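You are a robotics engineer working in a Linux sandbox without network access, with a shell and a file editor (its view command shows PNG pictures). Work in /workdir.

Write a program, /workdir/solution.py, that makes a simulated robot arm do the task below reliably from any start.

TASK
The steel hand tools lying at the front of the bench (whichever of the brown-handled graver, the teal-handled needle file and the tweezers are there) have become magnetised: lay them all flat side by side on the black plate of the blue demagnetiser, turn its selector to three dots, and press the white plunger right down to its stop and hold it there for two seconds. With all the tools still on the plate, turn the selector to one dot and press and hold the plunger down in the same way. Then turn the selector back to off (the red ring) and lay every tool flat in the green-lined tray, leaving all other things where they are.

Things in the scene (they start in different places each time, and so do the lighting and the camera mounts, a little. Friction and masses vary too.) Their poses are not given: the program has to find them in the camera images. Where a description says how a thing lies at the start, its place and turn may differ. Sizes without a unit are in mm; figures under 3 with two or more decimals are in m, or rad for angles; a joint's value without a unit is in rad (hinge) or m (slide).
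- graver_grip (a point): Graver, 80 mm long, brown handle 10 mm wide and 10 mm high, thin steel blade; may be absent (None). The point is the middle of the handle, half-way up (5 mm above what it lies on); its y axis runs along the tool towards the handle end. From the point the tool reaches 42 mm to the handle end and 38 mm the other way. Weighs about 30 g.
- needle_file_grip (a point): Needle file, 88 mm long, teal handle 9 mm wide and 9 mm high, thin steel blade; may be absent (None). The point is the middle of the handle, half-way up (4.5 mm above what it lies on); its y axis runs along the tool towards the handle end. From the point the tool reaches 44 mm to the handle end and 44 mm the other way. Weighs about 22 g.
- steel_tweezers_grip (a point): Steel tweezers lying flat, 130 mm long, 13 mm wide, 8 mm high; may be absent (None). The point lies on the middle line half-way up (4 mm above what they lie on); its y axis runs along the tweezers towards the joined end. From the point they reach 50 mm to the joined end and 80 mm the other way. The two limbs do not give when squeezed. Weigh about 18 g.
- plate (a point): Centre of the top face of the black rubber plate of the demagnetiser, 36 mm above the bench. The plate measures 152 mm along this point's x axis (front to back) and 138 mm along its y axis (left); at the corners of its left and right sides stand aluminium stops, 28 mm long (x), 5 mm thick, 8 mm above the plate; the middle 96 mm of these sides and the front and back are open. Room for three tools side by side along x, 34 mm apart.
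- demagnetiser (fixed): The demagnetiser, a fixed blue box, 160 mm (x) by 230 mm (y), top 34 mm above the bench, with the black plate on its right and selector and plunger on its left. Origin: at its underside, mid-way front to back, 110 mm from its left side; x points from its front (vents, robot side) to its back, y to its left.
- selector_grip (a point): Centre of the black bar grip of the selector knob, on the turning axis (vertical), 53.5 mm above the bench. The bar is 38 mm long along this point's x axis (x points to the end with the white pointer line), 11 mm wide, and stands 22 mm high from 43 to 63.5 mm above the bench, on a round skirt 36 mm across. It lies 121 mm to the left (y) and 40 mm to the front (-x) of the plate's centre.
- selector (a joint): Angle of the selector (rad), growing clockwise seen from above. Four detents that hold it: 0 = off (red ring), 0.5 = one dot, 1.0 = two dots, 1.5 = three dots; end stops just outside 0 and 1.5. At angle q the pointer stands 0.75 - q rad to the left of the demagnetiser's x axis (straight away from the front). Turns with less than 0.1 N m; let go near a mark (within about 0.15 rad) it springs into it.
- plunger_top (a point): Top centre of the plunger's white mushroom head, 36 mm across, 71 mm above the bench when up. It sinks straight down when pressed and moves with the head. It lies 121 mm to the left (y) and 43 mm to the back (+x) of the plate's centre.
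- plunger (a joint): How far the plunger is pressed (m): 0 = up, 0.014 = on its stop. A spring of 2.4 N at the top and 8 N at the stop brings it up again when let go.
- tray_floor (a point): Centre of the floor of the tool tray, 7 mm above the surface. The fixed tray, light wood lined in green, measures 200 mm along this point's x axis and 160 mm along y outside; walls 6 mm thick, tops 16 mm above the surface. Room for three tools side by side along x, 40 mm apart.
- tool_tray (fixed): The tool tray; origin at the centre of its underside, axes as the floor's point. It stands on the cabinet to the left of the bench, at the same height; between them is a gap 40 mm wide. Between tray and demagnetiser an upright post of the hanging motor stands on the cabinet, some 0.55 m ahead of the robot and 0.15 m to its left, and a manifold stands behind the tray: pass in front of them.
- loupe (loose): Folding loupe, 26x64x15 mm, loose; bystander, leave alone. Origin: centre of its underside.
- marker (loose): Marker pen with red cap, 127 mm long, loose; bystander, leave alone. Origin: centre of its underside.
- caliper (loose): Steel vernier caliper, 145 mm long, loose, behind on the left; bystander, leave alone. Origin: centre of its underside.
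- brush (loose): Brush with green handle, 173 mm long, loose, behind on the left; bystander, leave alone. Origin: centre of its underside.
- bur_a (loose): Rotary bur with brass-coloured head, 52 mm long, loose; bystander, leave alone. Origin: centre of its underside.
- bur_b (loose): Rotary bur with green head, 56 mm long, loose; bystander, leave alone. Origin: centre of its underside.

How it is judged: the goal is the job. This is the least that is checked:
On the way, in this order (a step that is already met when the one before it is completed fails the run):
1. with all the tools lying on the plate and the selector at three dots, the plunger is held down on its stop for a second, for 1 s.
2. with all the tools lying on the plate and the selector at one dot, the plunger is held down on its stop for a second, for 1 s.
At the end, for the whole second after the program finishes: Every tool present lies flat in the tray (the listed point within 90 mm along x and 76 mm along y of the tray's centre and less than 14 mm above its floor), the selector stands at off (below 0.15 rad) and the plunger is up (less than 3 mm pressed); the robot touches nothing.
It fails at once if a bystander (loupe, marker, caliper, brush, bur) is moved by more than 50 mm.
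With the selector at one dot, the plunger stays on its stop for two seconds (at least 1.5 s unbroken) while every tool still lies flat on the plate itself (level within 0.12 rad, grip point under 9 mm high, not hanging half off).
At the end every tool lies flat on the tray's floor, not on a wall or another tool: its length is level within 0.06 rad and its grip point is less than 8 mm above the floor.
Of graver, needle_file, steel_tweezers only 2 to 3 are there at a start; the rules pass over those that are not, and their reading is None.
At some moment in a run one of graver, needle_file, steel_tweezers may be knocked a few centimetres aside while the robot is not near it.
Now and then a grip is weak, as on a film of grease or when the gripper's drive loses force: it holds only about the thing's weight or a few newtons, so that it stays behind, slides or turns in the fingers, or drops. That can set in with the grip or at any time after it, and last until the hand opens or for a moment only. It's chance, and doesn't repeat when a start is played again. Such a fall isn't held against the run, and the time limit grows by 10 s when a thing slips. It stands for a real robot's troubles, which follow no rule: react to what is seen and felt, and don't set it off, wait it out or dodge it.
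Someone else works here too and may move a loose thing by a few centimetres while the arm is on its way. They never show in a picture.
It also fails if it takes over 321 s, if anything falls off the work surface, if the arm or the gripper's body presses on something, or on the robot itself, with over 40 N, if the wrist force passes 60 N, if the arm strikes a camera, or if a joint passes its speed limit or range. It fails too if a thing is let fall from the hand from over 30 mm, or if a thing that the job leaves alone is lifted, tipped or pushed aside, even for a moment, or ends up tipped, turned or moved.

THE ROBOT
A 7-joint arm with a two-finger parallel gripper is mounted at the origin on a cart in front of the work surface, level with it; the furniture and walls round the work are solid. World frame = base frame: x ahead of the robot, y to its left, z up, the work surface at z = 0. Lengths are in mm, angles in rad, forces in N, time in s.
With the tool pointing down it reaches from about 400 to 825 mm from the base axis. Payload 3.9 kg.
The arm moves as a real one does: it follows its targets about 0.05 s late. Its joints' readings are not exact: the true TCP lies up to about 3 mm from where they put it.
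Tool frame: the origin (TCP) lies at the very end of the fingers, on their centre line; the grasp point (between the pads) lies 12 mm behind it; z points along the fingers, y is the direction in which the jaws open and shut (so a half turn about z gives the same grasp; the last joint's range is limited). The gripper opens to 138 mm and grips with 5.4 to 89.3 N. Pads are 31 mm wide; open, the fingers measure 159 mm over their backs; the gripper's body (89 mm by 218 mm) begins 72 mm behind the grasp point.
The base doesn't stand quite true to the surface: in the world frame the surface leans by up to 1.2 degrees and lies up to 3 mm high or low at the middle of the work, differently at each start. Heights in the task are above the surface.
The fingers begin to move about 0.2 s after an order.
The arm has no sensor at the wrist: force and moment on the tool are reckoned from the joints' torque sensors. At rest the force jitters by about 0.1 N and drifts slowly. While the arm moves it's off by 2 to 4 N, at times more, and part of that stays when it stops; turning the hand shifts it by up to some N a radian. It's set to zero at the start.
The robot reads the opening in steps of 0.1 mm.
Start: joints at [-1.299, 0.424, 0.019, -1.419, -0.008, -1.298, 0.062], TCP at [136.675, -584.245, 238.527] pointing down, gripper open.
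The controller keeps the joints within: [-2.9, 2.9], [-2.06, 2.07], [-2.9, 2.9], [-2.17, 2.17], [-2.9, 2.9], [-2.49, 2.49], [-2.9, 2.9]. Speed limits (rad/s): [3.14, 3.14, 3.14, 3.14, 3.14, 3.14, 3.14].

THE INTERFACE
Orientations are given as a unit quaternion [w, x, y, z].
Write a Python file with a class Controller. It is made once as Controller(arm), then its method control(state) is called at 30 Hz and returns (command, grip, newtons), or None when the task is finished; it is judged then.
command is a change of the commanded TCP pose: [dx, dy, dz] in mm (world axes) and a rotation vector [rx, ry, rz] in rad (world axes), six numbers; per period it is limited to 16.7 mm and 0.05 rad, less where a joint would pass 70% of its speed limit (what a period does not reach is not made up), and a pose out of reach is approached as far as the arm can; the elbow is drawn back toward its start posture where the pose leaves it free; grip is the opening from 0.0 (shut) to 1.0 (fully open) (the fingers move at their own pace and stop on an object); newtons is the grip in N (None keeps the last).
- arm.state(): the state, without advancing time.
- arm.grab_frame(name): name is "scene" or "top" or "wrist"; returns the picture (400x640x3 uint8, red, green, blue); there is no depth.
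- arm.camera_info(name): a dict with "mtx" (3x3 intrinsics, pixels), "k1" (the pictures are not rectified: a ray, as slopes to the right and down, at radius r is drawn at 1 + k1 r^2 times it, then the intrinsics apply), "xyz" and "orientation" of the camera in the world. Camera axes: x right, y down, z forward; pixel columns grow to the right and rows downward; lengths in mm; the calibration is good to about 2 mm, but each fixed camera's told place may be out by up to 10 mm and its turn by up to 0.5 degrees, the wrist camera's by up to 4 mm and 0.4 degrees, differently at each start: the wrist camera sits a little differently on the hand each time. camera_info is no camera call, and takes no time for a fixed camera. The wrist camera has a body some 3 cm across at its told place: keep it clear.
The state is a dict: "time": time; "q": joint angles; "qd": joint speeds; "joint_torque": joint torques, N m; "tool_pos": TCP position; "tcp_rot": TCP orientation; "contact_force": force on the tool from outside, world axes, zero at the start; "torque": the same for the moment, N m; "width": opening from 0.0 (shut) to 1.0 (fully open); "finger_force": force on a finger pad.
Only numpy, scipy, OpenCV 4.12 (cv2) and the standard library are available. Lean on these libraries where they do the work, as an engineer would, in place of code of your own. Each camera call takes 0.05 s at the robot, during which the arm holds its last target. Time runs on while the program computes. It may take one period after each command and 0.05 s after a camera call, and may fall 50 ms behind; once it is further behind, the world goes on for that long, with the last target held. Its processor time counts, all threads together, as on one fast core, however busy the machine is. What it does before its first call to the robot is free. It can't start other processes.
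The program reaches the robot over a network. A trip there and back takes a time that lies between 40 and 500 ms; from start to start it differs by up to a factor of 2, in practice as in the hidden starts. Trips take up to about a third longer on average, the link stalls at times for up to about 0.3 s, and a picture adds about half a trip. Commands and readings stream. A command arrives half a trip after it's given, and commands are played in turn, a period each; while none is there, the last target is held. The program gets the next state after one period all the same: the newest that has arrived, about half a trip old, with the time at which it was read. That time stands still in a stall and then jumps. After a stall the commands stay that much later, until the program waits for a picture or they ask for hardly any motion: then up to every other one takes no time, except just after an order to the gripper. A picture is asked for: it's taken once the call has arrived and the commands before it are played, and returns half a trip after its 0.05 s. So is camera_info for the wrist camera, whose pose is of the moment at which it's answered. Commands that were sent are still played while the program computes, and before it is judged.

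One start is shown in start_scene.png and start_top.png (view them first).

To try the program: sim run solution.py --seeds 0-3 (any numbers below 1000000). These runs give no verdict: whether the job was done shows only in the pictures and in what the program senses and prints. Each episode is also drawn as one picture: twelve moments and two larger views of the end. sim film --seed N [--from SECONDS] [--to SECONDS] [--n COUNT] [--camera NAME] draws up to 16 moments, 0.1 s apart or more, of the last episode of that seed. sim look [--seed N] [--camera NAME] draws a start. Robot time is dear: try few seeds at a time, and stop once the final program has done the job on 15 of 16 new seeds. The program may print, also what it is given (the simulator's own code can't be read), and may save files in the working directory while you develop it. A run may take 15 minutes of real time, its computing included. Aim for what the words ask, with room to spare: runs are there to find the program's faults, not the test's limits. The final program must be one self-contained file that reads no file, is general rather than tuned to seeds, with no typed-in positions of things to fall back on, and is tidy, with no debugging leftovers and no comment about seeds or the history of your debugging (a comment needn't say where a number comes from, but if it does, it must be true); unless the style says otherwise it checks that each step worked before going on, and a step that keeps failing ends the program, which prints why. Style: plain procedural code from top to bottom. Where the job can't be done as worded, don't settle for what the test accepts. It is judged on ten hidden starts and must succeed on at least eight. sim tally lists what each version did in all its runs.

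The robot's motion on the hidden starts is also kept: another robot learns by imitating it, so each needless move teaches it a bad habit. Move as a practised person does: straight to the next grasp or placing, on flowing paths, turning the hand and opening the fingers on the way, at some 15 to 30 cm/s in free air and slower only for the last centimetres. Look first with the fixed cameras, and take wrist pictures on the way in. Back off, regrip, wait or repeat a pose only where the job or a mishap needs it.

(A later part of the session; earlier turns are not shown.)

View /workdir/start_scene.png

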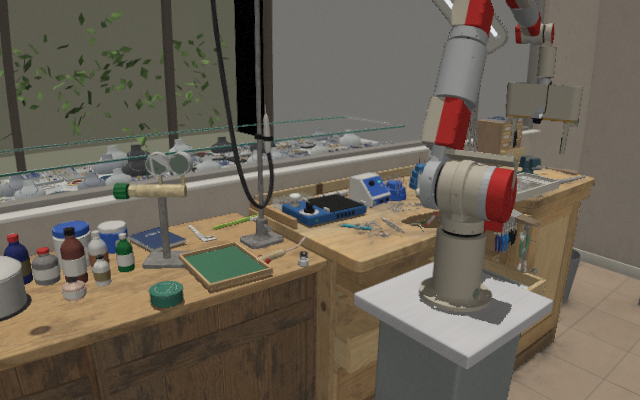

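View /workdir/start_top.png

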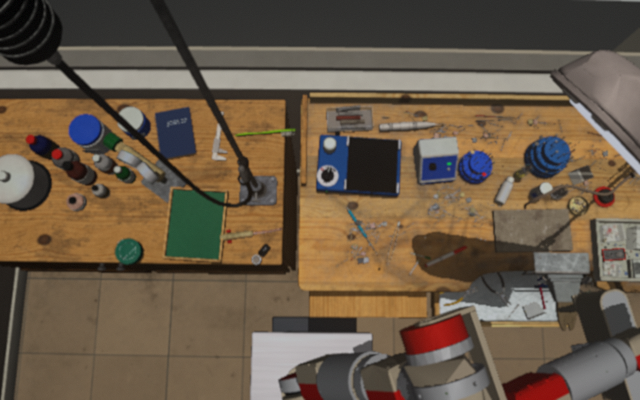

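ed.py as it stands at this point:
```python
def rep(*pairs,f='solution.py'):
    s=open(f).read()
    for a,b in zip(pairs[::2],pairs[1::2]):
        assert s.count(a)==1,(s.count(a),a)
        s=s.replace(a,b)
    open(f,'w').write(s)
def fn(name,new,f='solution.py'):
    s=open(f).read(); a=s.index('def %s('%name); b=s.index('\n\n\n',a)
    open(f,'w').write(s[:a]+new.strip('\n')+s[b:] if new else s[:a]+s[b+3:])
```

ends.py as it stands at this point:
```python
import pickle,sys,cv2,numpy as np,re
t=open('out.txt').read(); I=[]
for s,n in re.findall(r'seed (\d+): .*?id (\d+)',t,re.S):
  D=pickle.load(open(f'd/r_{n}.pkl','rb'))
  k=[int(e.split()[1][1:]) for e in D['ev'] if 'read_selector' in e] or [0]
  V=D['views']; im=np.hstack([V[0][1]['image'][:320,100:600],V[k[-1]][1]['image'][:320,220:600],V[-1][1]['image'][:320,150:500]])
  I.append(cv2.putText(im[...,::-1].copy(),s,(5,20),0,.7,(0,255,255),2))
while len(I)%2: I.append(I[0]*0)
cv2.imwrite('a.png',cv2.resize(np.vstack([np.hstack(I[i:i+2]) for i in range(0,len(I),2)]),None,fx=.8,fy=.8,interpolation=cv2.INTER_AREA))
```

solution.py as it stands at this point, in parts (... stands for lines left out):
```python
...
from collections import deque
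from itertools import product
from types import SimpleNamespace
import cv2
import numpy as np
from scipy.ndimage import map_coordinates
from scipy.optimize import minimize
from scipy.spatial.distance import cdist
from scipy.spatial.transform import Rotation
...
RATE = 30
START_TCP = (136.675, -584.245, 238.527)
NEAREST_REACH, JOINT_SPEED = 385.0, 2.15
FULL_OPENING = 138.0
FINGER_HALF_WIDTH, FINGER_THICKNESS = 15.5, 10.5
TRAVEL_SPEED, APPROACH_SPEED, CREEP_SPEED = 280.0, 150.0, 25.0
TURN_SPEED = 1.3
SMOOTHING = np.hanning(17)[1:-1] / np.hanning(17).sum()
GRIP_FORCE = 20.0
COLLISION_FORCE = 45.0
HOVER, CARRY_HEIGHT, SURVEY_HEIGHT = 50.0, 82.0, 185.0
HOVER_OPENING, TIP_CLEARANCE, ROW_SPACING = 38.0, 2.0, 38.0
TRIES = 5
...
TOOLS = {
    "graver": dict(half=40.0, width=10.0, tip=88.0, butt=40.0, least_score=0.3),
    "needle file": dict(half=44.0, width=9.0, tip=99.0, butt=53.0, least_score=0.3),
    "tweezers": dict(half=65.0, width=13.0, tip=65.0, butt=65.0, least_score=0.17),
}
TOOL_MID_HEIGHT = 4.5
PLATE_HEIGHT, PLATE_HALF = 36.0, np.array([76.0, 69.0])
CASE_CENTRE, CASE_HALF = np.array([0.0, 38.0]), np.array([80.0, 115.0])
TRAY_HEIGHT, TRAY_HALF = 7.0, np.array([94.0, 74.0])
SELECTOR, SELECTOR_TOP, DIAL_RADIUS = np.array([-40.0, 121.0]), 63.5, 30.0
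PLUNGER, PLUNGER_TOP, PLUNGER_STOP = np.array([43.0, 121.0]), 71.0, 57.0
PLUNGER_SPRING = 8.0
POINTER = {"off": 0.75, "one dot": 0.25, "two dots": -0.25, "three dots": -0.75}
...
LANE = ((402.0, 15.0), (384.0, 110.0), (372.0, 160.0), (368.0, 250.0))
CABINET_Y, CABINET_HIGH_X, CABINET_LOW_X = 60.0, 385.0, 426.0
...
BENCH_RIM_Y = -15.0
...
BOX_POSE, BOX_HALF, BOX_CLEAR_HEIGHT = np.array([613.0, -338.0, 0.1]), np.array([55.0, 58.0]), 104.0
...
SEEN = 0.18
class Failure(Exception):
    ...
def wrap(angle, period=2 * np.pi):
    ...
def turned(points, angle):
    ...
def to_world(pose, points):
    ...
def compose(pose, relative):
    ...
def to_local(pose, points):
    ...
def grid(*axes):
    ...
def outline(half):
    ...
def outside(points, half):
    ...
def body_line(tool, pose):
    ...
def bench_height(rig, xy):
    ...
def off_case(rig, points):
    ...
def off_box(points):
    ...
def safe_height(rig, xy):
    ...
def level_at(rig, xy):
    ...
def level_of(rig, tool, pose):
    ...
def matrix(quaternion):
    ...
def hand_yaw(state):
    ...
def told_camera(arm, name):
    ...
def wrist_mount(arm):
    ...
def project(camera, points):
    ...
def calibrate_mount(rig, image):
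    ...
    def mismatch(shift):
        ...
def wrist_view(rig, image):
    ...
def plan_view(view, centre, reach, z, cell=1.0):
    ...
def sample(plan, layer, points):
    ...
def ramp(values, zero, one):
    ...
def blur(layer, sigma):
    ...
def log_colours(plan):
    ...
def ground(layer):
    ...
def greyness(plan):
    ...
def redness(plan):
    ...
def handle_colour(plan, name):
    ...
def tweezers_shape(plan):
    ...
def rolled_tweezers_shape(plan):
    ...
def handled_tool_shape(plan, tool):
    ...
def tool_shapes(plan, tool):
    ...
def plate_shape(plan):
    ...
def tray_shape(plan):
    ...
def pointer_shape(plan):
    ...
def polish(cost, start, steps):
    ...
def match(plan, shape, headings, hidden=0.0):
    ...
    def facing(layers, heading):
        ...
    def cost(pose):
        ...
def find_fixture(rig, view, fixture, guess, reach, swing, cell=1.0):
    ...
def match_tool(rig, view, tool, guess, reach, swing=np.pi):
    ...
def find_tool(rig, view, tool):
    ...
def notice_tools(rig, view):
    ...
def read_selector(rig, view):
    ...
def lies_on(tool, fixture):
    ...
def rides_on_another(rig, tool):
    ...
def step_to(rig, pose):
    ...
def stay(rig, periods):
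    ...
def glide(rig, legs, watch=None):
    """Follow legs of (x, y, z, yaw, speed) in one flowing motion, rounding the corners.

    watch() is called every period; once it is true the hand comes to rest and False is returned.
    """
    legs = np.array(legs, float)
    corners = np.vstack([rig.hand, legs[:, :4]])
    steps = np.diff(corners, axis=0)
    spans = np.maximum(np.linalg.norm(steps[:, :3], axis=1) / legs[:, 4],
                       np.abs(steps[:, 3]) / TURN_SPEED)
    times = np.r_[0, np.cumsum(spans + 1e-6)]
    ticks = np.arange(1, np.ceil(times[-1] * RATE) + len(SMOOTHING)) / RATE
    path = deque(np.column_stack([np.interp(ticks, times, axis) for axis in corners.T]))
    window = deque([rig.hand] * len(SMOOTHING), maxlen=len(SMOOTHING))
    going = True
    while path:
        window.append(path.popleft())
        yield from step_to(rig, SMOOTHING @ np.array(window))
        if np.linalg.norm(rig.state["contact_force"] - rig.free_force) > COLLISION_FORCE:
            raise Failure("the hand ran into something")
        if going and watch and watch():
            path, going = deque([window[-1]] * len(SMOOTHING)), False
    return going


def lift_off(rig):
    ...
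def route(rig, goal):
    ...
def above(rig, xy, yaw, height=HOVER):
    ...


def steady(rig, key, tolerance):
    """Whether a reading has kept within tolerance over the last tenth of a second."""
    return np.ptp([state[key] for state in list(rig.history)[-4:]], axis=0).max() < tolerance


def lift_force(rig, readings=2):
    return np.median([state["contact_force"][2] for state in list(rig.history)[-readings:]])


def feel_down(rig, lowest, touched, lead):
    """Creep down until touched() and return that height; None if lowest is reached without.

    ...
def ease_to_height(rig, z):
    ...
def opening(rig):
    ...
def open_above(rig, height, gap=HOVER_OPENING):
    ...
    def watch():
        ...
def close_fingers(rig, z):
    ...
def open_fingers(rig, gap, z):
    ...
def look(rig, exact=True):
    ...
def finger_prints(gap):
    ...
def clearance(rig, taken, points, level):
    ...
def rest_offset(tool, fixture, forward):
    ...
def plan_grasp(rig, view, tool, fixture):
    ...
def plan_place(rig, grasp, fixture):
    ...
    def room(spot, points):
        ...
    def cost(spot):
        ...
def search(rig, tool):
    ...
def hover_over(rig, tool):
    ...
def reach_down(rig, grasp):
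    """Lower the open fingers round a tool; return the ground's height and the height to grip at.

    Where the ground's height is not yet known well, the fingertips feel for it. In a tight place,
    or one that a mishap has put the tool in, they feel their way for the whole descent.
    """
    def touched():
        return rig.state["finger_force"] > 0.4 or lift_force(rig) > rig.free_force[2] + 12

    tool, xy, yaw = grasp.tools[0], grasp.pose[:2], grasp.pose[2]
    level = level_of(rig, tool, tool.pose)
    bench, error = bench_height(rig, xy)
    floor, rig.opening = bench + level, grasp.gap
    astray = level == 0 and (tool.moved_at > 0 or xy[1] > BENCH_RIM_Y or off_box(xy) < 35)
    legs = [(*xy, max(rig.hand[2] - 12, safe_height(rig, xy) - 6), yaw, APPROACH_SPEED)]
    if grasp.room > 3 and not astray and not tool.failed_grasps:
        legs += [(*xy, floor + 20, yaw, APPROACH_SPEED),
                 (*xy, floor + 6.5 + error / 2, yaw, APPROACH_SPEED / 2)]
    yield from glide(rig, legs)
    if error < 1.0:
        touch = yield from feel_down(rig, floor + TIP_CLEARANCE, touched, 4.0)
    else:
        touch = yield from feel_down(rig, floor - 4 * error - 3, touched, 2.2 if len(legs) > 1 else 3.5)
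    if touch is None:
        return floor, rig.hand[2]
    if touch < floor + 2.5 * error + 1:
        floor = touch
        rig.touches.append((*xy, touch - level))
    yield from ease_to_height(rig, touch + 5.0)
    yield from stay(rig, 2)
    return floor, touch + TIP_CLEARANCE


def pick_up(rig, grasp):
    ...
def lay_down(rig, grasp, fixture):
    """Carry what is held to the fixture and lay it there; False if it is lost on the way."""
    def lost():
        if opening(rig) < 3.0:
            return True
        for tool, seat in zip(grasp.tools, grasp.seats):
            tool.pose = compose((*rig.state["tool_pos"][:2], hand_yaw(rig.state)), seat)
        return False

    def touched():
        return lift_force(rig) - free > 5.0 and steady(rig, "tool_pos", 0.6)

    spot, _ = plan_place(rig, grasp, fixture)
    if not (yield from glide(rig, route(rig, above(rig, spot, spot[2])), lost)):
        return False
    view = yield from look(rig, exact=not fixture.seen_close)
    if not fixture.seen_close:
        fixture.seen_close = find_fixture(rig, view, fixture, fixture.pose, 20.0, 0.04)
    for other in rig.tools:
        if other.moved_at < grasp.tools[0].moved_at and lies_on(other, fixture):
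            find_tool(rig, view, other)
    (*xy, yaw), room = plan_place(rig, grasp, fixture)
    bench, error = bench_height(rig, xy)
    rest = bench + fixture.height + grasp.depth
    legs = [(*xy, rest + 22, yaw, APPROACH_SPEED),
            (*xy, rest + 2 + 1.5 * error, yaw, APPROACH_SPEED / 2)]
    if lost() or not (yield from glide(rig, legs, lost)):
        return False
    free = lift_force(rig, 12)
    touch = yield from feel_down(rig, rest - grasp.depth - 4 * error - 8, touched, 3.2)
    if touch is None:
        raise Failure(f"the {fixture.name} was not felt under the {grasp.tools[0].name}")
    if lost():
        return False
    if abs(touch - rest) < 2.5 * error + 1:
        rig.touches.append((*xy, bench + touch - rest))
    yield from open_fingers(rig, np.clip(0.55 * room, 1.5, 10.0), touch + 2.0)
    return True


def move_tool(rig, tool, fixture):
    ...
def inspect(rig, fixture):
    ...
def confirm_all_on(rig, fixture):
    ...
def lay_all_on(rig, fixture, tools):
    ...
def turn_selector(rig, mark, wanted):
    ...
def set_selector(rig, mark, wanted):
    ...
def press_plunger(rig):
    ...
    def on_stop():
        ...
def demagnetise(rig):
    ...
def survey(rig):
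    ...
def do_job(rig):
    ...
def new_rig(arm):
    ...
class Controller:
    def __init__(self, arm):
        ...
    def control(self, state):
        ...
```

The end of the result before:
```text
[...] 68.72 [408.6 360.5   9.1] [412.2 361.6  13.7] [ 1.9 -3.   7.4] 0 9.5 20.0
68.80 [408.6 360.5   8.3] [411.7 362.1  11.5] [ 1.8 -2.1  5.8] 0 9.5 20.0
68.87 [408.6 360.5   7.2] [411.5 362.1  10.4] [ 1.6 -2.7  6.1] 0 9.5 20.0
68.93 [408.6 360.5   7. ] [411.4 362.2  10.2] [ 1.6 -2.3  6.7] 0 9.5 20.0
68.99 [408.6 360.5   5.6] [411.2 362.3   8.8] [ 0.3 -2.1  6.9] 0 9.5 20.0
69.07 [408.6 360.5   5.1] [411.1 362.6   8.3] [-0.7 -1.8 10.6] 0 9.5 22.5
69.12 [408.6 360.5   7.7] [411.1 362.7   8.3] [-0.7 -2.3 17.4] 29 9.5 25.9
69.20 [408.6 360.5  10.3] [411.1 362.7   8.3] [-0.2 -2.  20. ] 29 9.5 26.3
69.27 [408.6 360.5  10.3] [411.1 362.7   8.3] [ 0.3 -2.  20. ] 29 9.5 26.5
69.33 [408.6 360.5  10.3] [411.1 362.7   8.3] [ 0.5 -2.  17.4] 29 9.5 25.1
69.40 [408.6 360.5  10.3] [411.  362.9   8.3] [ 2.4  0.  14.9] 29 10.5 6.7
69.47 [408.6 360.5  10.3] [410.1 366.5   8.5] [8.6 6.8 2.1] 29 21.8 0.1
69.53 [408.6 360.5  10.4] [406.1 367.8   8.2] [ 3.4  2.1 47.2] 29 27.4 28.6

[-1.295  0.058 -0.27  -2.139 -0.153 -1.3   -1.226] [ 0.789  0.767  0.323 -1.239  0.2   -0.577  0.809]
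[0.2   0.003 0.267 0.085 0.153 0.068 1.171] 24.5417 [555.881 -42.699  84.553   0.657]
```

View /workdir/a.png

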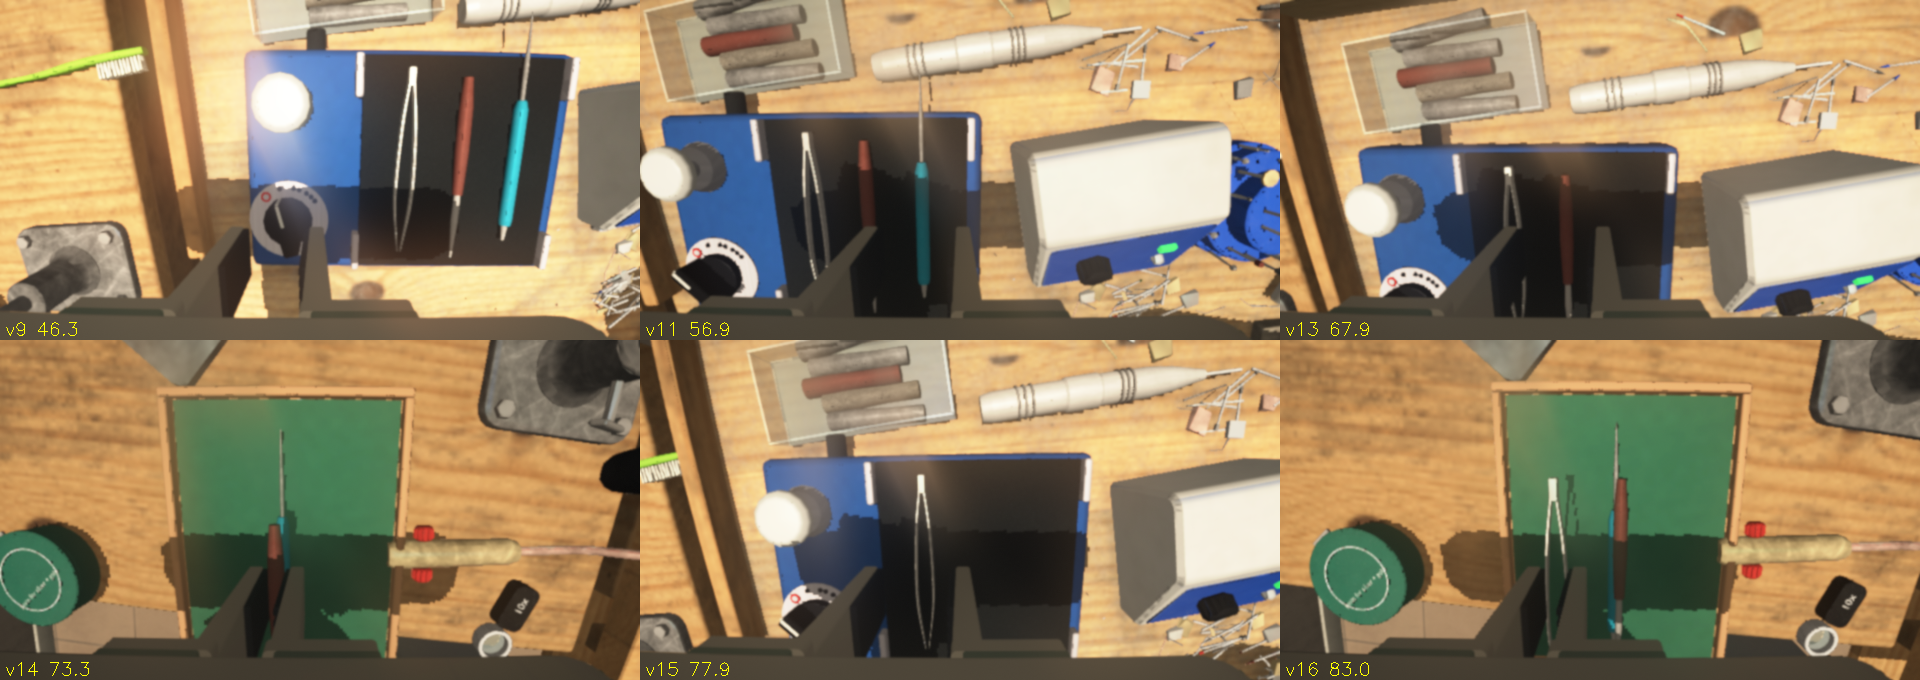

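```bash
cd /workdir && cat > t8.py <<'E'
import pickle,numpy as np,glob
np.set_printoptions(precision=2,suppress=True,linewidth=200)
D=pickle.load(open('d/r_242008.pkl','rb'))
for s,h,o in D['log'][-130::3]+D['log'][-6:]: print('%.2f'%s['time'],h,np.array(s['tool_pos']),np.array(s['q']),np.abs(s['qd']).max().round(2),np.array(s['contact_force']),round(s['width']*138,1),round(s['finger_force'],1))
E
python3 t8.py; sim film --seed 3006 --from 67.5 --to 70.9 --n 9
```

```text
65.06 [541.96 -88.86  82.    -0.12] [ 581.92 -113.58   84.16] [-0.13  0.55 -0.01 -1.64  0.01 -0.95  0.01] 0.73 [-0.04  1.28  1.27] 9.5 20.0
65.16 [519.48 -72.18  82.    -0.1 ] [559.03 -99.01  84.42] [-0.11  0.51 -0.01 -1.72  0.01 -0.92  0.01] 0.7 [ 0.96 -0.37 -0.57] 9.5 20.0
65.26 [496.99 -55.49  82.    -0.08] [536.59 -83.01  84.6 ] [-0.08  0.47 -0.01 -1.78  0.01 -0.89  0.02] 0.67 [ 2.1  -1.43  3.2 ] 9.5 20.0
65.36 [474.51 -38.8   82.    -0.06] [514.31 -65.93  84.75] [-0.05  0.43 -0.02 -1.85  0.01 -0.86  0.03] 0.64 [ 1.53 -2.72  1.74] 9.5 20.0
65.46 [452.03 -22.11  82.    -0.04] [492.01 -48.65  84.89] [-0.02  0.39 -0.02 -1.91  0.01 -0.83  0.04] 0.61 [ 0.71 -1.3   1.82] 9.5 20.0
65.55 [430.29  -4.97  82.    -0.02] [471.54 -33.03  85.  ] [ 0.02  0.35 -0.02 -1.97  0.01 -0.81  0.05] 0.59 [ 0.54 -0.48  3.23] 9.5 20.0
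65.65 [412.14  14.44  82.    -0.01] [449.09 -16.13  85.09] [ 0.05  0.32 -0.02 -2.03  0.01 -0.79  0.07] 0.56 [-0.05 -1.6   2.41] 9.5 20.0
65.76 [400.01  37.61  82.    -0.  ] [425.13   2.94  85.27] [ 0.1   0.28 -0.02 -2.08  0.01 -0.78  0.1 ] 0.51 [ 0.39 -1.15  0.8 ] 9.5 20.0
65.85 [392.85  63.91  82.    -0.  ] [408.41  20.67  85.24] [ 0.16  0.26 -0.03 -2.11  0.01 -0.77  0.14] 0.63 [-1.46 -1.99  0.96] 9.5 20.0
65.96 [387.35  91.31  82.     0.  ] [398.09  45.44  85.46] [ 0.23  0.24 -0.04 -2.13  0.01 -0.76  0.2 ] 0.69 [ 0.82 -1.78  1.72] 9.5 20.0
66.06 [381.66 118.71  82.     0.  ] [392.47  71.66  85.46] [ 0.3   0.24 -0.04 -2.14  0.01 -0.76  0.26] 0.72 [ 1.31 -0.98  2.33] 9.5 20.0
66.15 [376.32 146.13  82.     0.  ] [387.6   96.66  85.42] [ 0.35  0.24 -0.03 -2.14  0.01 -0.76  0.33] 0.76 [ 2.22 -1.93  2.08] 9.5 20.0
66.25 [372.45 173.73  82.     0.  ] [382.05 124.    85.22] [ 0.41  0.24 -0.02 -2.14  0.01 -0.76  0.41] 0.74 [ 1.17 -0.96  1.71] 9.5 20.0
66.36 [370.3  201.57  81.98   0.  ] [373.92 152.63  85.41] [ 0.47  0.24 -0.01 -2.13  0.   -0.76  0.48] 0.7 [-1.4  -3.32  2.52] 9.5 20.0
66.45 [369.61 229.47  81.65   0.  ] [369.12 177.89  85.49] [ 0.52  0.25  0.01 -2.12 -0.   -0.77  0.55] 0.66 [ 1.26 -3.38  2.2 ] 9.5 20.0
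66.56 [370.65 257.27  80.52   0.01] [367.55 209.13  85.85] [ 0.58  0.27  0.02 -2.09 -0.01 -0.78  0.61] 0.59 [ 1.42 -1.82  2.12] 9.5 20.0
66.65 [373.56 284.78  78.4    0.02] [367.6  234.19  85.5 ] [ 0.62  0.29  0.03 -2.06 -0.01 -0.79  0.67] 0.51 [ 0.28 -3.8   0.8 ] 9.5 20.0
66.75 [377.3  310.43  75.21   0.03] [369.39 261.86  84.25] [ 0.66  0.32  0.04 -2.02 -0.02 -0.8   0.71] 0.41 [1.18 0.68 1.02] 9.5 20.0
66.85 [380.56 331.58  70.62   0.04] [372.94 289.1   82.01] [ 0.69  0.35  0.05 -1.98 -0.02 -0.81  0.75] 0.44 [ 0.17 -0.63  2.47] 9.5 20.0
66.96 [382.89 346.73  65.13   0.04] [378.55 317.14  78.17] [ 0.72  0.38  0.06 -1.94 -0.03 -0.81  0.78] 0.38 [-0.3  -0.86  0.99] 9.5 20.0
67.06 [384.27 355.72  60.68   0.05] [381.95 336.89  73.36] [ 0.74  0.41  0.06 -1.9  -0.04 -0.82  0.79] 0.28 [0.3  0.2  1.47] 9.5 20.0
67.14 [384.87 359.64  58.58   0.05] [383.48 347.99  67.93] [ 0.75  0.44  0.06 -1.88 -0.04 -0.82  0.8 ] 0.24 [-0.79  0.09  1.06] 9.5 20.0
67.26 [385.   360.44  58.15   0.05] [383.78 356.79  61.7 ] [ 0.76  0.46  0.06 -1.87 -0.04 -0.82  0.81] 0.12 [-1.04 -2.43  1.23] 9.5 20.0
67.36 [385.   360.45  58.15   0.05] [383.33 360.56  59.29] [ 0.77  0.47  0.06 -1.86 -0.04 -0.82  0.81] 0.05 [-1.82 -3.49  1.51] 9.5 20.0
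67.62 [385.09 360.45  58.04   0.05] [384.83 360.27  58.34] [ 0.77  0.47  0.05 -1.86 -0.03 -0.81  0.8 ] 0.01 [-1.25 -2.86  0.89] 9.5 20.0
67.72 [386.4  360.45  56.56   0.05] [384.92 360.32  58.23] [ 0.78  0.47  0.05 -1.86 -0.03 -0.81  0.8 ] 0.03 [-1.15 -2.83  1.13] 9.5 20.0
67.83 [390.75 360.45  51.63   0.05] [385.29 360.46  57.82] [ 0.78  0.47  0.05 -1.86 -0.03 -0.81  0.8 ] 0.04 [-1.23 -3.18  0.99] 9.5 20.0
67.92 [397.89 360.45  43.07   0.05] [386.92 360.93  55.68] [ 0.78  0.48  0.05 -1.86 -0.03 -0.81  0.8 ] 0.1 [-0.52 -1.96  0.28] 9.5 20.0
68.03 [404.47 360.45  33.32   0.05] [391.09 361.24  49.55] [ 0.77  0.49  0.04 -1.85 -0.03 -0.8   0.79] 0.2 [-1.44 -1.49  2.79] 9.5 20.0
68.12 [407.83 360.45  24.66   0.05] [398.88 360.95  40.04] [ 0.77  0.51  0.04 -1.84 -0.03 -0.79  0.78] 0.23 [-0.67 -0.41  1.96] 9.5 20.0
68.22 [408.6  360.45  18.     0.05] [406.82 360.67  30.22] [ 0.76  0.54  0.04 -1.84 -0.03 -0.77  0.77] 0.18 [-0.3  -2.7   2.62] 9.5 20.0
68.33 [408.63 360.45  13.99   0.05] [411.86 357.18  21.55] [ 0.75  0.55  0.04 -1.84 -0.03 -0.75  0.77] 0.12 [ 0.58 -0.88  1.52] 9.5 20.0
68.42 [408.63 360.45  12.49   0.05] [413.29 357.08  18.14] [ 0.75  0.56  0.03 -1.83 -0.03 -0.75  0.77] 0.09 [ 0.99 -2.4   6.72] 9.5 20.0
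68.53 [408.63 360.45  12.3    0.05] [412.55 358.49  15.14] [ 0.75  0.56  0.03 -1.84 -0.02 -0.74  0.77] 0.05 [ 1.05 -2.05  6.53] 9.5 20.0
68.63 [408.63 360.45   9.8    0.05] [412.4  360.6   14.24] [ 0.76  0.57  0.03 -1.83 -0.02 -0.74  0.76] 0.04 [ 1.54 -2.05  7.12] 9.5 20.0
68.72 [408.63 360.45   9.1    0.05] [412.17 361.57  13.66] [ 0.76  0.57  0.02 -1.83 -0.02 -0.73  0.76] 0.04 [ 1.85 -2.99  7.43] 9.5 20.0
68.83 [408.63 360.45   7.59   0.05] [411.54 362.08  10.79] [ 0.77  0.57  0.02 -1.84 -0.02 -0.73  0.76] 0.05 [ 1.77 -1.91  5.83] 9.5 20.0
68.93 [408.63 360.45   6.99   0.05] [411.41 362.19  10.19] [ 0.77  0.57  0.02 -1.84 -0.02 -0.72  0.76] 0.04 [ 1.55 -2.33  6.67] 9.5 20.0
69.03 [408.63 360.45   5.26   0.05] [411.11 362.41   8.46] [ 0.77  0.58  0.02 -1.84 -0.02 -0.72  0.76] 0.04 [ 0.24 -2.25  6.96] 9.5 20.0
69.12 [408.63 360.45   7.72   0.05] [411.11 362.73   8.29] [ 0.77  0.58  0.02 -1.84 -0.01 -0.72  0.75] 0.03 [-0.73 -2.34 17.4 ] 9.5 25.9
69.23 [408.63 360.45  10.29   0.05] [411.09 362.71   8.25] [ 0.77  0.58  0.01 -1.84 -0.01 -0.72  0.75] 0.02 [ 0.06 -1.98 19.27] 9.5 26.0
69.33 [408.63 360.45  10.29   0.05] [411.1  362.72   8.27] [ 0.77  0.58  0.01 -1.84 -0.01 -0.72  0.75] 0.03 [ 0.52 -1.98 17.35] 9.5 25.1
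69.43 [408.63 360.45  10.3    0.05] [410.79 364.71   8.36] [ 0.78  0.58  0.01 -1.84 -0.01 -0.72  0.74] 0.06 [ 1.81  7.63 11.45] 15.3 5.1
69.53 [408.63 360.45  10.44   0.05] [406.08 367.85   8.18] [ 0.79  0.58  0.01 -1.84 -0.01 -0.72  0.74] 0.22 [ 3.39  2.14 47.2 ] 27.4 28.6
69.37 [408.63 360.45  10.29   0.05] [411.09 362.71   8.29] [ 0.77  0.58  0.01 -1.84 -0.01 -0.72  0.75] 0.02 [ 1.64 -0.8  14.64] 9.5 23.7
69.40 [408.63 360.45  10.29   0.05] [411.01 362.93   8.29] [ 0.78  0.58  0.01 -1.84 -0.01 -0.72  0.75] 0.57 [ 2.38  0.02 14.91] 10.5 6.7
69.43 [408.63 360.45  10.3    0.05] [410.79 364.71   8.36] [ 0.78  0.58  0.01 -1.84 -0.01 -0.72  0.74] 0.06 [ 1.81  7.63 11.45] 15.3 5.1
69.47 [408.63 360.45  10.34   0.05] [410.09 366.48   8.53] [ 0.78  0.58  0.01 -1.84 -0.01 -0.72  0.74] 0.49 [8.57 6.79 2.12] 21.8 0.1
69.50 [408.63 360.45  10.44   0.05] [407.8  366.82   8.41] [ 0.78  0.58  0.01 -1.84 -0.01 -0.72  0.74] 0.37 [ 6.75  3.02 12.61] 25.6 7.0
69.53 [408.63 360.45  10.44   0.05] [406.08 367.85   8.18] [ 0.79  0.58  0.01 -1.84 -0.01 -0.72  0.74] 0.22 [ 3.39  2.14 47.2 ] 27.4 28.6
picture: /workdir/pics/part_2_3006.png
```

View /workdir/pics/part_2_3006.png

```bash
cd /workdir && cat > t9.py <<'E'
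import pickle,numpy as np,glob,os,re
np.set_printoptions(precision=1,suppress=True,linewidth=200)
for f in sorted(glob.glob('d/r_*'),key=os.path.getmtime)[-14:]:
  D=pickle.load(open(f,'rb')); L=D['log']
  for i in range(1,len(L)):
    if L[i-1][2]==0 and L[i][2]>0 and L[i][1][2]<48 and L[i][0]['width']>.03:
      W=L[i:i+22]; p=np.array([s['tool_pos'] for s,_,_ in W]); F=np.array([s['contact_force'][2] for s,_,_ in W]); w=np.array([s['width'] for s,_,_ in W]); j=np.argmax(w>w[0]+.004)
      print(f[4:10],'%5.1f'%L[i][0]['time'],L[i][1][:2],'Fmax %.0f Fopen %.0f Fend %.0f dz_open %.1f'%(F.max(),F[j-1],F[-1],p[j,2]-p[0,2]),np.ptp(p[:,:2],axis=0),'ffmax after %.0f'%max([s['finger_force'] for s,_,_ in W[j+2:]]+[0]))
E
python3 t9.py
```

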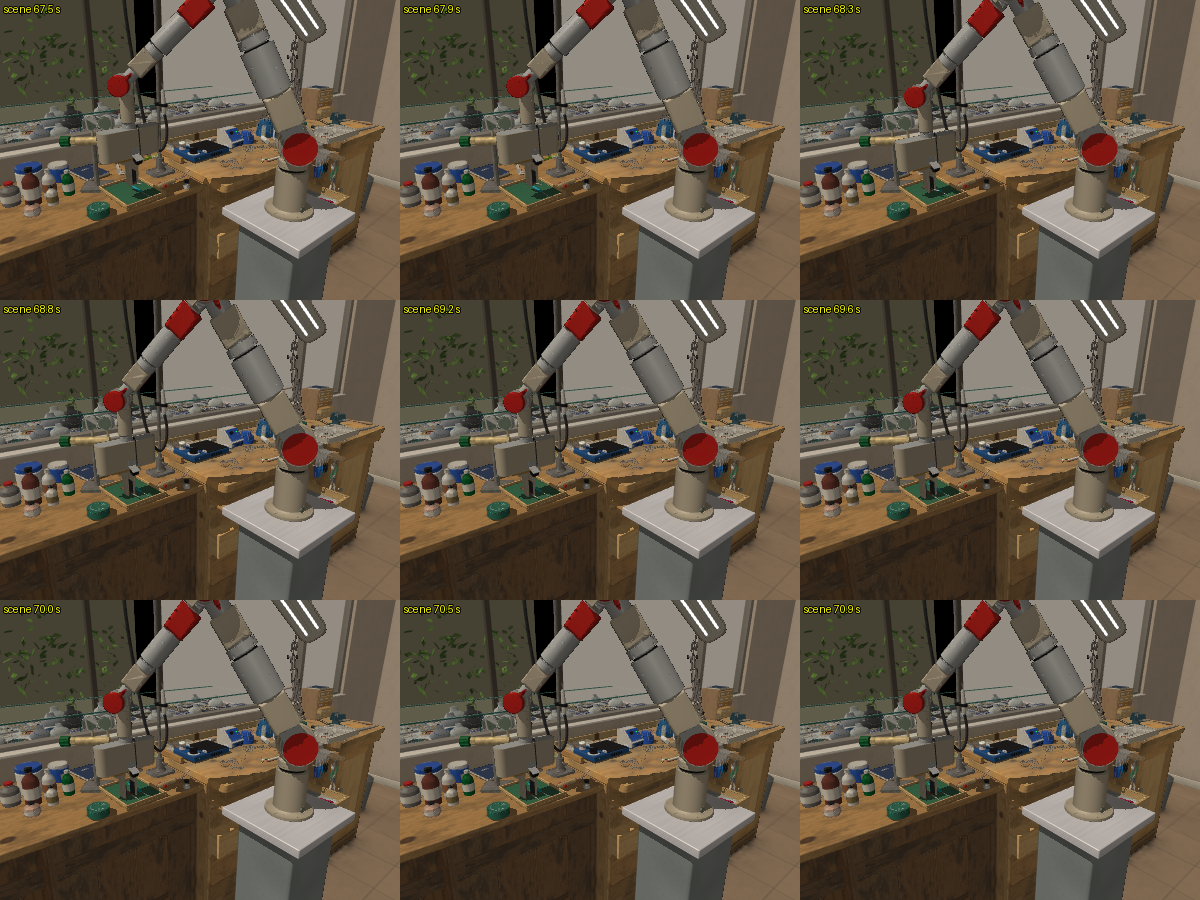

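```text
275094  14.5 [ 601.8 -124.6] Fmax 21 Fopen 14 Fend 12 dz_open -0.1 [0.5 8.5] ffmax after 10
275094  22.9 [ 598.6 -162.5] Fmax 16 Fopen 13 Fend 8 dz_open -0.1 [0.4 3.1] ffmax after 7
275094  30.3 [ 578.6 -199.7] Fmax 17 Fopen 4 Fend 1 dz_open -1.8 [0.6 1.4] ffmax after 2
275094  35.8 [564.8 -44.2] Fmax 17 Fopen 6 Fend 0 dz_open -2.2 [1.1 1. ] ffmax after 0
275094  45.5 [564.8 -44.2] Fmax 12 Fopen 11 Fend 1 dz_open -1.1 [2.5 3. ] ffmax after 0
275094  54.4 [564.8 -44.2] Fmax 22 Fopen 18 Fend -3 dz_open -1.1 [4.6 2.1] ffmax after 0
275094  65.2 [374.7 306.5] Fmax 27 Fopen 12 Fend -2 dz_open -0.5 [2.8 2.6] ffmax after 0
275094  76.4 [419.2 351.6] Fmax 16 Fopen 10 Fend -0 dz_open -0.9 [1.8 4.6] ffmax after 9
275094  86.9 [393.9 384.8] Fmax 19 Fopen 12 Fend -2 dz_open -0.9 [3.2 4. ] ffmax after 6
256329  12.7 [ 628.1 -119.3] Fmax 17 Fopen 12 Fend 4 dz_open 0.0 [0.7 9.9] ffmax after 8
256329  21.9 [ 636.8 -156.9] Fmax 13 Fopen 5 Fend 4 dz_open -0.1 [1.3 8.5] ffmax after 4
256329  34.6 [ 636.8 -194.9] Fmax 14 Fopen 4 Fend -2 dz_open -2.0 [3.5 3.4] ffmax after 1
256329  39.5 [568.9 -41.6] Fmax 10 Fopen 10 Fend -1 dz_open -0.6 [2.8 1.3] ffmax after 0
256329  49.0 [568.9 -41.6] Fmax 14 Fopen 12 Fend -1 dz_open -0.6 [3.8 2.3] ffmax after 0
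256329  57.6 [568.9 -41.6] Fmax 20 Fopen 16 Fend -0 dz_open -1.1 [2.6 1.9] ffmax after 0
256329  69.3 [417.1 284.4] Fmax 24 Fopen 12 Fend -2 dz_open -0.2 [1.5 3.9] ffmax after 0
256329  81.7 [418.7 322.4] Fmax 22 Fopen 15 Fend -0 dz_open -1.1 [2.1 5.4] ffmax after 1
256329  92.4 [412.3 360.9] Fmax 15 Fopen 8 Fend -3 dz_open -1.1 [3.  6.3] ffmax after 0
241996  13.6 [ 591.8 -131.4] Fmax 19 Fopen 15 Fend 11 dz_open -0.1 [0.4 9. ] ffmax after 5
241996  23.1 [ 548.4 -168.3] Fmax 26 Fopen 5 Fend 8 dz_open -1.0 [0.3 7.6] ffmax after 4
241996  32.1 [ 605.7 -207.8] Fmax 13 Fopen 10 Fend -2 dz_open -0.4 [2.4 1. ] ffmax after 0
241996  67.0 [418.9 293. ] Fmax 19 Fopen 10 Fend -0 dz_open -0.3 [3.2 4.2] ffmax after 0
241996  79.6 [403.6 329.8] Fmax 23 Fopen 13 Fend -0 dz_open -0.3 [3.4 3.2] ffmax after 0
241996  90.9 [410.2 368.5] Fmax 19 Fopen 13 Fend -0 dz_open -0.2 [3.5 4.1] ffmax after 1
251972  13.4 [ 611.1 -135.5] Fmax 18 Fopen 13 Fend 4 dz_open -0.1 [0.4 9.9] ffmax after 7
251972  23.1 [ 629.6 -173.5] Fmax 13 Fopen 11 Fend 8 dz_open 0.1 [0.6 9.9] ffmax after 6
251972  30.8 [ 591.4 -211.6] Fmax 18 Fopen 7 Fend 0 dz_open -1.6 [2.5 3.3] ffmax after 3
251972  42.2 [ 611.1 -135.5] Fmax 16 Fopen 13 Fend -3 dz_open -0.2 [4.6 3.8] ffmax after 1
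251972  76.5 [407.7 298.2] Fmax 22 Fopen 4 Fend -1 dz_open -1.0 [4.1 5.3] ffmax after 0
251972  87.6 [415.5 337. ] Fmax 16 Fopen 9 Fend -2 dz_open -0.3 [1.  6.1] ffmax after 3
251972  98.0 [383.5 372.5] Fmax 28 Fopen 14 Fend 6 dz_open -0.8 [0.4 6.6] ffmax after 5
220041  13.9 [ 575.1 -128.8] Fmax 17 Fopen 15 Fend 4 dz_open -0.1 [0.3 7.6] ffmax after 8
220041  21.9 [ 562.9 -166.3] Fmax 14 Fopen 14 Fend 5 dz_open -0.3 [0.2 7.4] ffmax after 7
220041  30.9 [ 607.3 -206.5] Fmax 16 Fopen 13 Fend 3 dz_open -0.4 [0.4 8.3] ffmax after 8
220041  65.5 [412.5 287.7] Fmax 23 Fopen 3 Fend 0 dz_open -0.9 [2.6 2. ] ffmax after 0
220041  76.0 [389.  328.7] Fmax 24 Fopen 14 Fend -0 dz_open -0.6 [3.8 5.5] ffmax after 2
220041  86.1 [403.3 365.3] Fmax 19 Fopen 10 Fend -0 dz_open -0.9 [4.7 5.1] ffmax after 3
234702  11.2 [ 564.9 -145.1] Fmax 16 Fopen 12 Fend -3 dz_open -0.9 [2.2 1.5] ffmax after 3
234702  20.4 [ 605.9 -184.5] Fmax 16 Fopen 16 Fend 6 dz_open -1.0 [1.  2.9] ffmax after 3
234702  39.6 [426.5 323.6] Fmax 19 Fopen 4 Fend -1 dz_open -1.2 [3.9 2. ] ffmax after 0
234702  51.9 [414.  361.2] Fmax 16 Fopen 12 Fend -0 dz_open -0.7 [3.6 4. ] ffmax after 0
264173  12.2 [ 597.5 -146.6] Fmax 13 Fopen 12 Fend 5 dz_open -0.6 [0.5 8.7] ffmax after 5
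264173  21.3 [ 616.5 -184.2] Fmax 10 Fopen 3 Fend -1 dz_open -1.4 [2.2 5.6] ffmax after 2
253531  12.1 [ 606.6 -153.6] Fmax 23 Fopen 12 Fend -1 dz_open -0.4 [0.9 3.2] ffmax after 2
253531  19.6 [ 592.9 -192.5] Fmax 16 Fopen 13 Fend 7 dz_open -0.7 [0.6 6.8] ffmax after 4
254820  14.3 [ 616.1 -158.8] Fmax 16 Fopen 14 Fend 11 dz_open -0.3 [0.7 7.8] ffmax after 8
254820  22.6 [ 602.1 -197.6] Fmax 23 Fopen 16 Fend 8 dz_open -0.9 [0.5 2.2] ffmax after 5
232780  11.5 [ 597.1 -131.7] Fmax 17 Fopen 14 Fend -1 dz_open -0.9 [6.3 5.6] ffmax after 2
232780  19.4 [ 579.  -168.8] Fmax 15 Fopen 14 Fend -1 dz_open -1.2 [2.4 2.8] ffmax after 1
232780  26.8 [ 574.7 -206.6] Fmax 13 Fopen 13 Fend -1 dz_open -1.1 [2.9 3.3] ffmax after 0
232780  36.5 [389.8 288.4] Fmax 21 Fopen 11 Fend -3 dz_open -0.5 [3.2 4.5] ffmax after 2
232780  46.8 [376.6 325.4] Fmax 21 Fopen 11 Fend -2 dz_open -0.9 [2.6 6.3] ffmax after 4
232780  62.5 [335.5 361.1] Fmax 21 Fopen 12 Fend -2 dz_open -0.6 [3. 5.] ffmax after 0
226698  12.5 [ 594.9 -123.9] Fmax 14 Fopen 11 Fend 1 dz_open -0.2 [3.6 4.8] ffmax after 2
226698  21.6 [ 608.7 -162.7] Fmax 22 Fopen 16 Fend -1 dz_open -0.5 [3.  3.9] ffmax after 8
226698  36.5 [ 572.3 -198.7] Fmax 7 Fopen 1 Fend -0 dz_open 3.8 [0.5 0.4] ffmax after 0
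235684  11.9 [ 614.1 -135.8] Fmax 21 Fopen 13 Fend -4 dz_open -1.2 [4.2 4.4] ffmax after 0
235684  21.4 [ 626.8 -175. ] Fmax 17 Fopen 11 Fend -1 dz_open -1.4 [0.7 5.9] ffmax after 4
235684  29.6 [ 601.9 -211.1] Fmax 14 Fopen 11 Fend -3 dz_open -0.7 [0.8 6.7] ffmax after 3
235684  39.3 [ 626.8 -175. ] Fmax 5 Fopen -1 Fend -2 dz_open -2.8 [3.1 0.9] ffmax after 0
235684  48.1 [ 626.8 -175. ] Fmax 14 Fopen 11 Fend -1 dz_open -1.1 [4.  2.7] ffmax after 2
235684  11.9 [ 614.5 -135.4] Fmax 15 Fopen 12 Fend -3 dz_open -0.6 [1.3 4.9] ffmax after 6
235684  21.4 [ 627.1 -174.6] Fmax 31 Fopen 3 Fend -0 dz_open -1.3 [0.3 6.4] ffmax after 5
235684  29.5 [ 593.7 -209.8] Fmax 14 Fopen 10 Fend -2 dz_open -1.2 [3.7 3.3] ffmax after 1
235684  64.2 [375.2 281.4] Fmax 26 Fopen 9 Fend -5 dz_open -0.2 [5.4 5.9] ffmax after 13
235684  74.5 [399.4 321.9] Fmax 33 Fopen 5 Fend -2 dz_open -0.2 [7.4 4.6] ffmax after 0
235684  84.4 [377.8 358. ] Fmax 42 Fopen 20 Fend 14 dz_open -0.9 [4.5 6.9] ffmax after 11
242008  13.0 [ 615.6 -142.2] Fmax 17 Fopen 14 Fend 2 dz_open -0.4 [3.2 4.1] ffmax after 1
242008  21.6 [ 618.8 -180.1] Fmax 14 Fopen 5 Fend 5 dz_open -0.6 [1.3 7.3] ffmax after 4
242008  56.5 [419.8 323. ] Fmax 20 Fopen 13 Fend 0 dz_open -0.3 [3.7 4.4] ffmax after 0
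242008  69.1 [408.6 360.5] Fmax 47 Fopen 15 Fend 47 dz_open -0.0 [5.  5.1] ffmax after 29
```

```bash
cd /workdir && cat > t10.py <<'E'
import pickle,numpy as np,glob,os,re
out=[];dz=[]
for f in sorted(glob.glob('d/r_*'),key=os.path.getmtime):
  D=pickle.load(open(f,'rb')); by={}
  for e in D['ev']: by.setdefault(e.split()[1],[]).append(e)
  for v,E in by.items():
    if any('plan_place' in e for e in E) and not any('plan_grasp' in e for e in E):
      last={}
      for e in E:
        m=re.search(r'match_tool (.*?) \[.*?\] (\S+) d (.*)',e)
        if m: last[m[1]]=(float(m[2]),f[4:11],v,m[1],m[3])
      out+=last.values()
print(len(out),*sorted(out)[:14],sep='\n')
E
python3 t10.py
```

```text
127
(0.06, '235684.', 'v14', 'needle file', '[-0.57 40.15]')
(0.07, '235684.', 'v16', 'needle file', '[-107.48   20.48]')
(0.19, '235684b', 'v9', 'tweezers', '[-1.27  0.08]')
(0.2, '225363.', 'v6', 'graver', '[-12.54  32.2 ]')
(0.2, '235684.', 'v6', 'tweezers', '[1.32 1.07]')
(0.21, '235684b', 'v12', 'tweezers', '[0.11 1.1 ]')
(0.21, '235684b', 'v4', 'tweezers', '[0.74 0.13]')
(0.22, '235684.', 'v4', 'tweezers', '[0.78 0.26]')
(0.23, '235684b', 'v6', 'tweezers', '[1.12 1.9 ]')
(0.25, '251972.', 'v4', 'tweezers', '[-7.36  4.19]')
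(0.34, '225363.', 'v6', 'tweezers', '[-1.46 -1.39]')
(0.34, '237925.', 'v6', 'tweezers', '[ 6.96 56.38]')
(0.35, '256329.', 'v4', 'tweezers', '[-0.71  0.19]')
(0.36, '198487.', 'v4', 'tweezers', '[-0.13  0.96]')
```

```bash
cd /workdir && cat > e.py <<'E'
from ed import *
rep('''    if not (yield from glide(rig, route(rig, above(rig, spot, spot[2])), lost)):
        return False
    view = yield from look(rig, exact=not fixture.seen_close)
    if not fixture.seen_close:
        fixture.seen_close = find_fixture(rig, view, fixture, fixture.pose, 20.0, 0.04)
    for other in rig.tools:
        if other.moved_at < grasp.tools[0].moved_at and lies_on(other, fixture):
            find_tool(rig, view, other)
''','''    neighbours = [other for other in rig.tools
                  if other.moved_at < grasp.tools[0].moved_at and lies_on(other, fixture)]
    for _ in range(2):
        if not (yield from glide(rig, route(rig, above(rig, spot, spot[2])), lost)):
            return False
        view = yield from look(rig, exact=not fixture.seen_close)
        if not fixture.seen_close:
            fixture.seen_close = find_fixture(rig, view, fixture, fixture.pose, 20.0, 0.04)
        gone = [other for other in neighbours if not find_tool(rig, view, other)]
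        if not gone:
            break
        # A neighbour that has left its row may be hidden under the hand: look again from that row.
        spot = compose(spot, (0.0, to_local(spot, gone[0].pose[:2])[1], 0.0))
''','1.5, 10.0), touch + 2.0)','1.5, 10.0), touch + UNLOAD)','ease_to_height(rig, touch + 5.0)','ease_to_height(rig, touch + UNLOAD)',
'''TRIES = 5
''','''# The joints stick, so the target has to rise this far above a touch to take the load off.
UNLOAD = 5.0
TRIES = 5
''',
'''        if np.linalg.norm(rig.state["contact_force"] - rig.free_force) > COLLISION_FORCE:''','''        if np.linalg.norm(felt_force(rig, 3) - rig.free_force) > COLLISION_FORCE:''',
'''def lift_force(rig, readings=2):
    return np.median([state["contact_force"][2] for state in list(rig.history)[-readings:]])''','''def felt_force(rig, readings=2):
    return np.median([state["contact_force"] for state in list(rig.history)[-readings:]], axis=0)''',
'lift_force(rig) > rig','felt_force(rig)[2] > rig','lift_force(rig) - free','felt_force(rig)[2] - free','lift_force(rig, 12)','felt_force(rig, 12)[2]')
rep('lift_force(rig)','felt_force(rig)[2]',f='hooks.py')
E
python3 e.py; grep -n lift_force *.py | grep -v -e '^dev' -e ^prev -e '^e.py'; awk 'length>105' solution.py; cat solution.py hooks.py > dev.py; (sim run dev.py --seeds 2000; sim run dev.py --seeds 3006) 2>&1 | tee out.txt; python3 ends.py; python3 t9.py | tail -12
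```

View /workdir/a.png

```text
seed 2000: ran (95.34 s, 5.32 s of it while the program computed)
  peaks (forces smoothed over 0.04 s; joint_speed as a share of its limit): {'wrist_N': 25.47, 'joint_speed': 0.37}; upsets: ['graver was moved 18 mm at 2.6 s', 'needle_file knocked at 71.1 s']
  printed:
    26.1 the needle file slipped from the fingers
    93.5 done: tweezers, graver, needle file
    id 235684
seed 2000 drawn, picture: /workdir/pics/film_83_2000.png
1 run
seed 3006: ran (70.57 s, 2.69 s of it while the program computed)
  peaks (forces smoothed over 0.04 s; joint_speed as a share of its limit): {'wrist_N': 21.71, 'joint_speed': 0.38}; upsets: ['graver was moved 27 mm at 2.5 s', 'graver knocked at 50.7 s']
  printed:
    69.1 done: graver, needle file
    id 242008
seed 3006 drawn, picture: /workdir/pics/film_84_3006.png
1 run
235684  39.3 [ 626.8 -175. ] Fmax 5 Fopen -1 Fend -2 dz_open -2.8 [3.1 0.9] ffmax after 0
235684  48.1 [ 626.8 -175. ] Fmax 14 Fopen 11 Fend -1 dz_open -1.1 [4.  2.7] ffmax after 2
235684  12.1 [ 614.4 -135.2] Fmax 14 Fopen 5 Fend -3 dz_open -0.2 [2.9 0.7] ffmax after 0
235684  20.8 [ 627.  -174.5] Fmax 12 Fopen 5 Fend -5 dz_open -0.6 [4.2 5. ] ffmax after 0
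235684  35.5 [ 589.5 -209.4] Fmax 12 Fopen -0 Fend -1 dz_open -0.9 [3.4 4.4] ffmax after 1
235684  69.3 [375.3 281.6] Fmax 28 Fopen -0 Fend -1 dz_open 0.6 [4.7 4. ] ffmax after 0
235684  81.5 [401.8 298.2] Fmax 16 Fopen -2 Fend -2 dz_open 1.2 [4.6 3.9] ffmax after 0
235684  92.0 [377.8 358.2] Fmax 23 Fopen 0 Fend -4 dz_open 0.2 [4.  4.2] ffmax after 0
242008  12.2 [ 615.6 -142.2] Fmax 14 Fopen 6 Fend 1 dz_open 0.0 [ 4.2 11.3] ffmax after 2
242008  20.2 [ 618.8 -180.1] Fmax 13 Fopen 8 Fend 1 dz_open -0.1 [2.2 0.7] ffmax after 0
242008  54.5 [419.9 322.5] Fmax 23 Fopen 3 Fend 0 dz_open 0.2 [3.8 5.3] ffmax after 1
242008  67.3 [408.2 359.9] Fmax 22 Fopen 5 Fend -0 dz_open 0.3 [5.8 5.3] ffmax after 2
```

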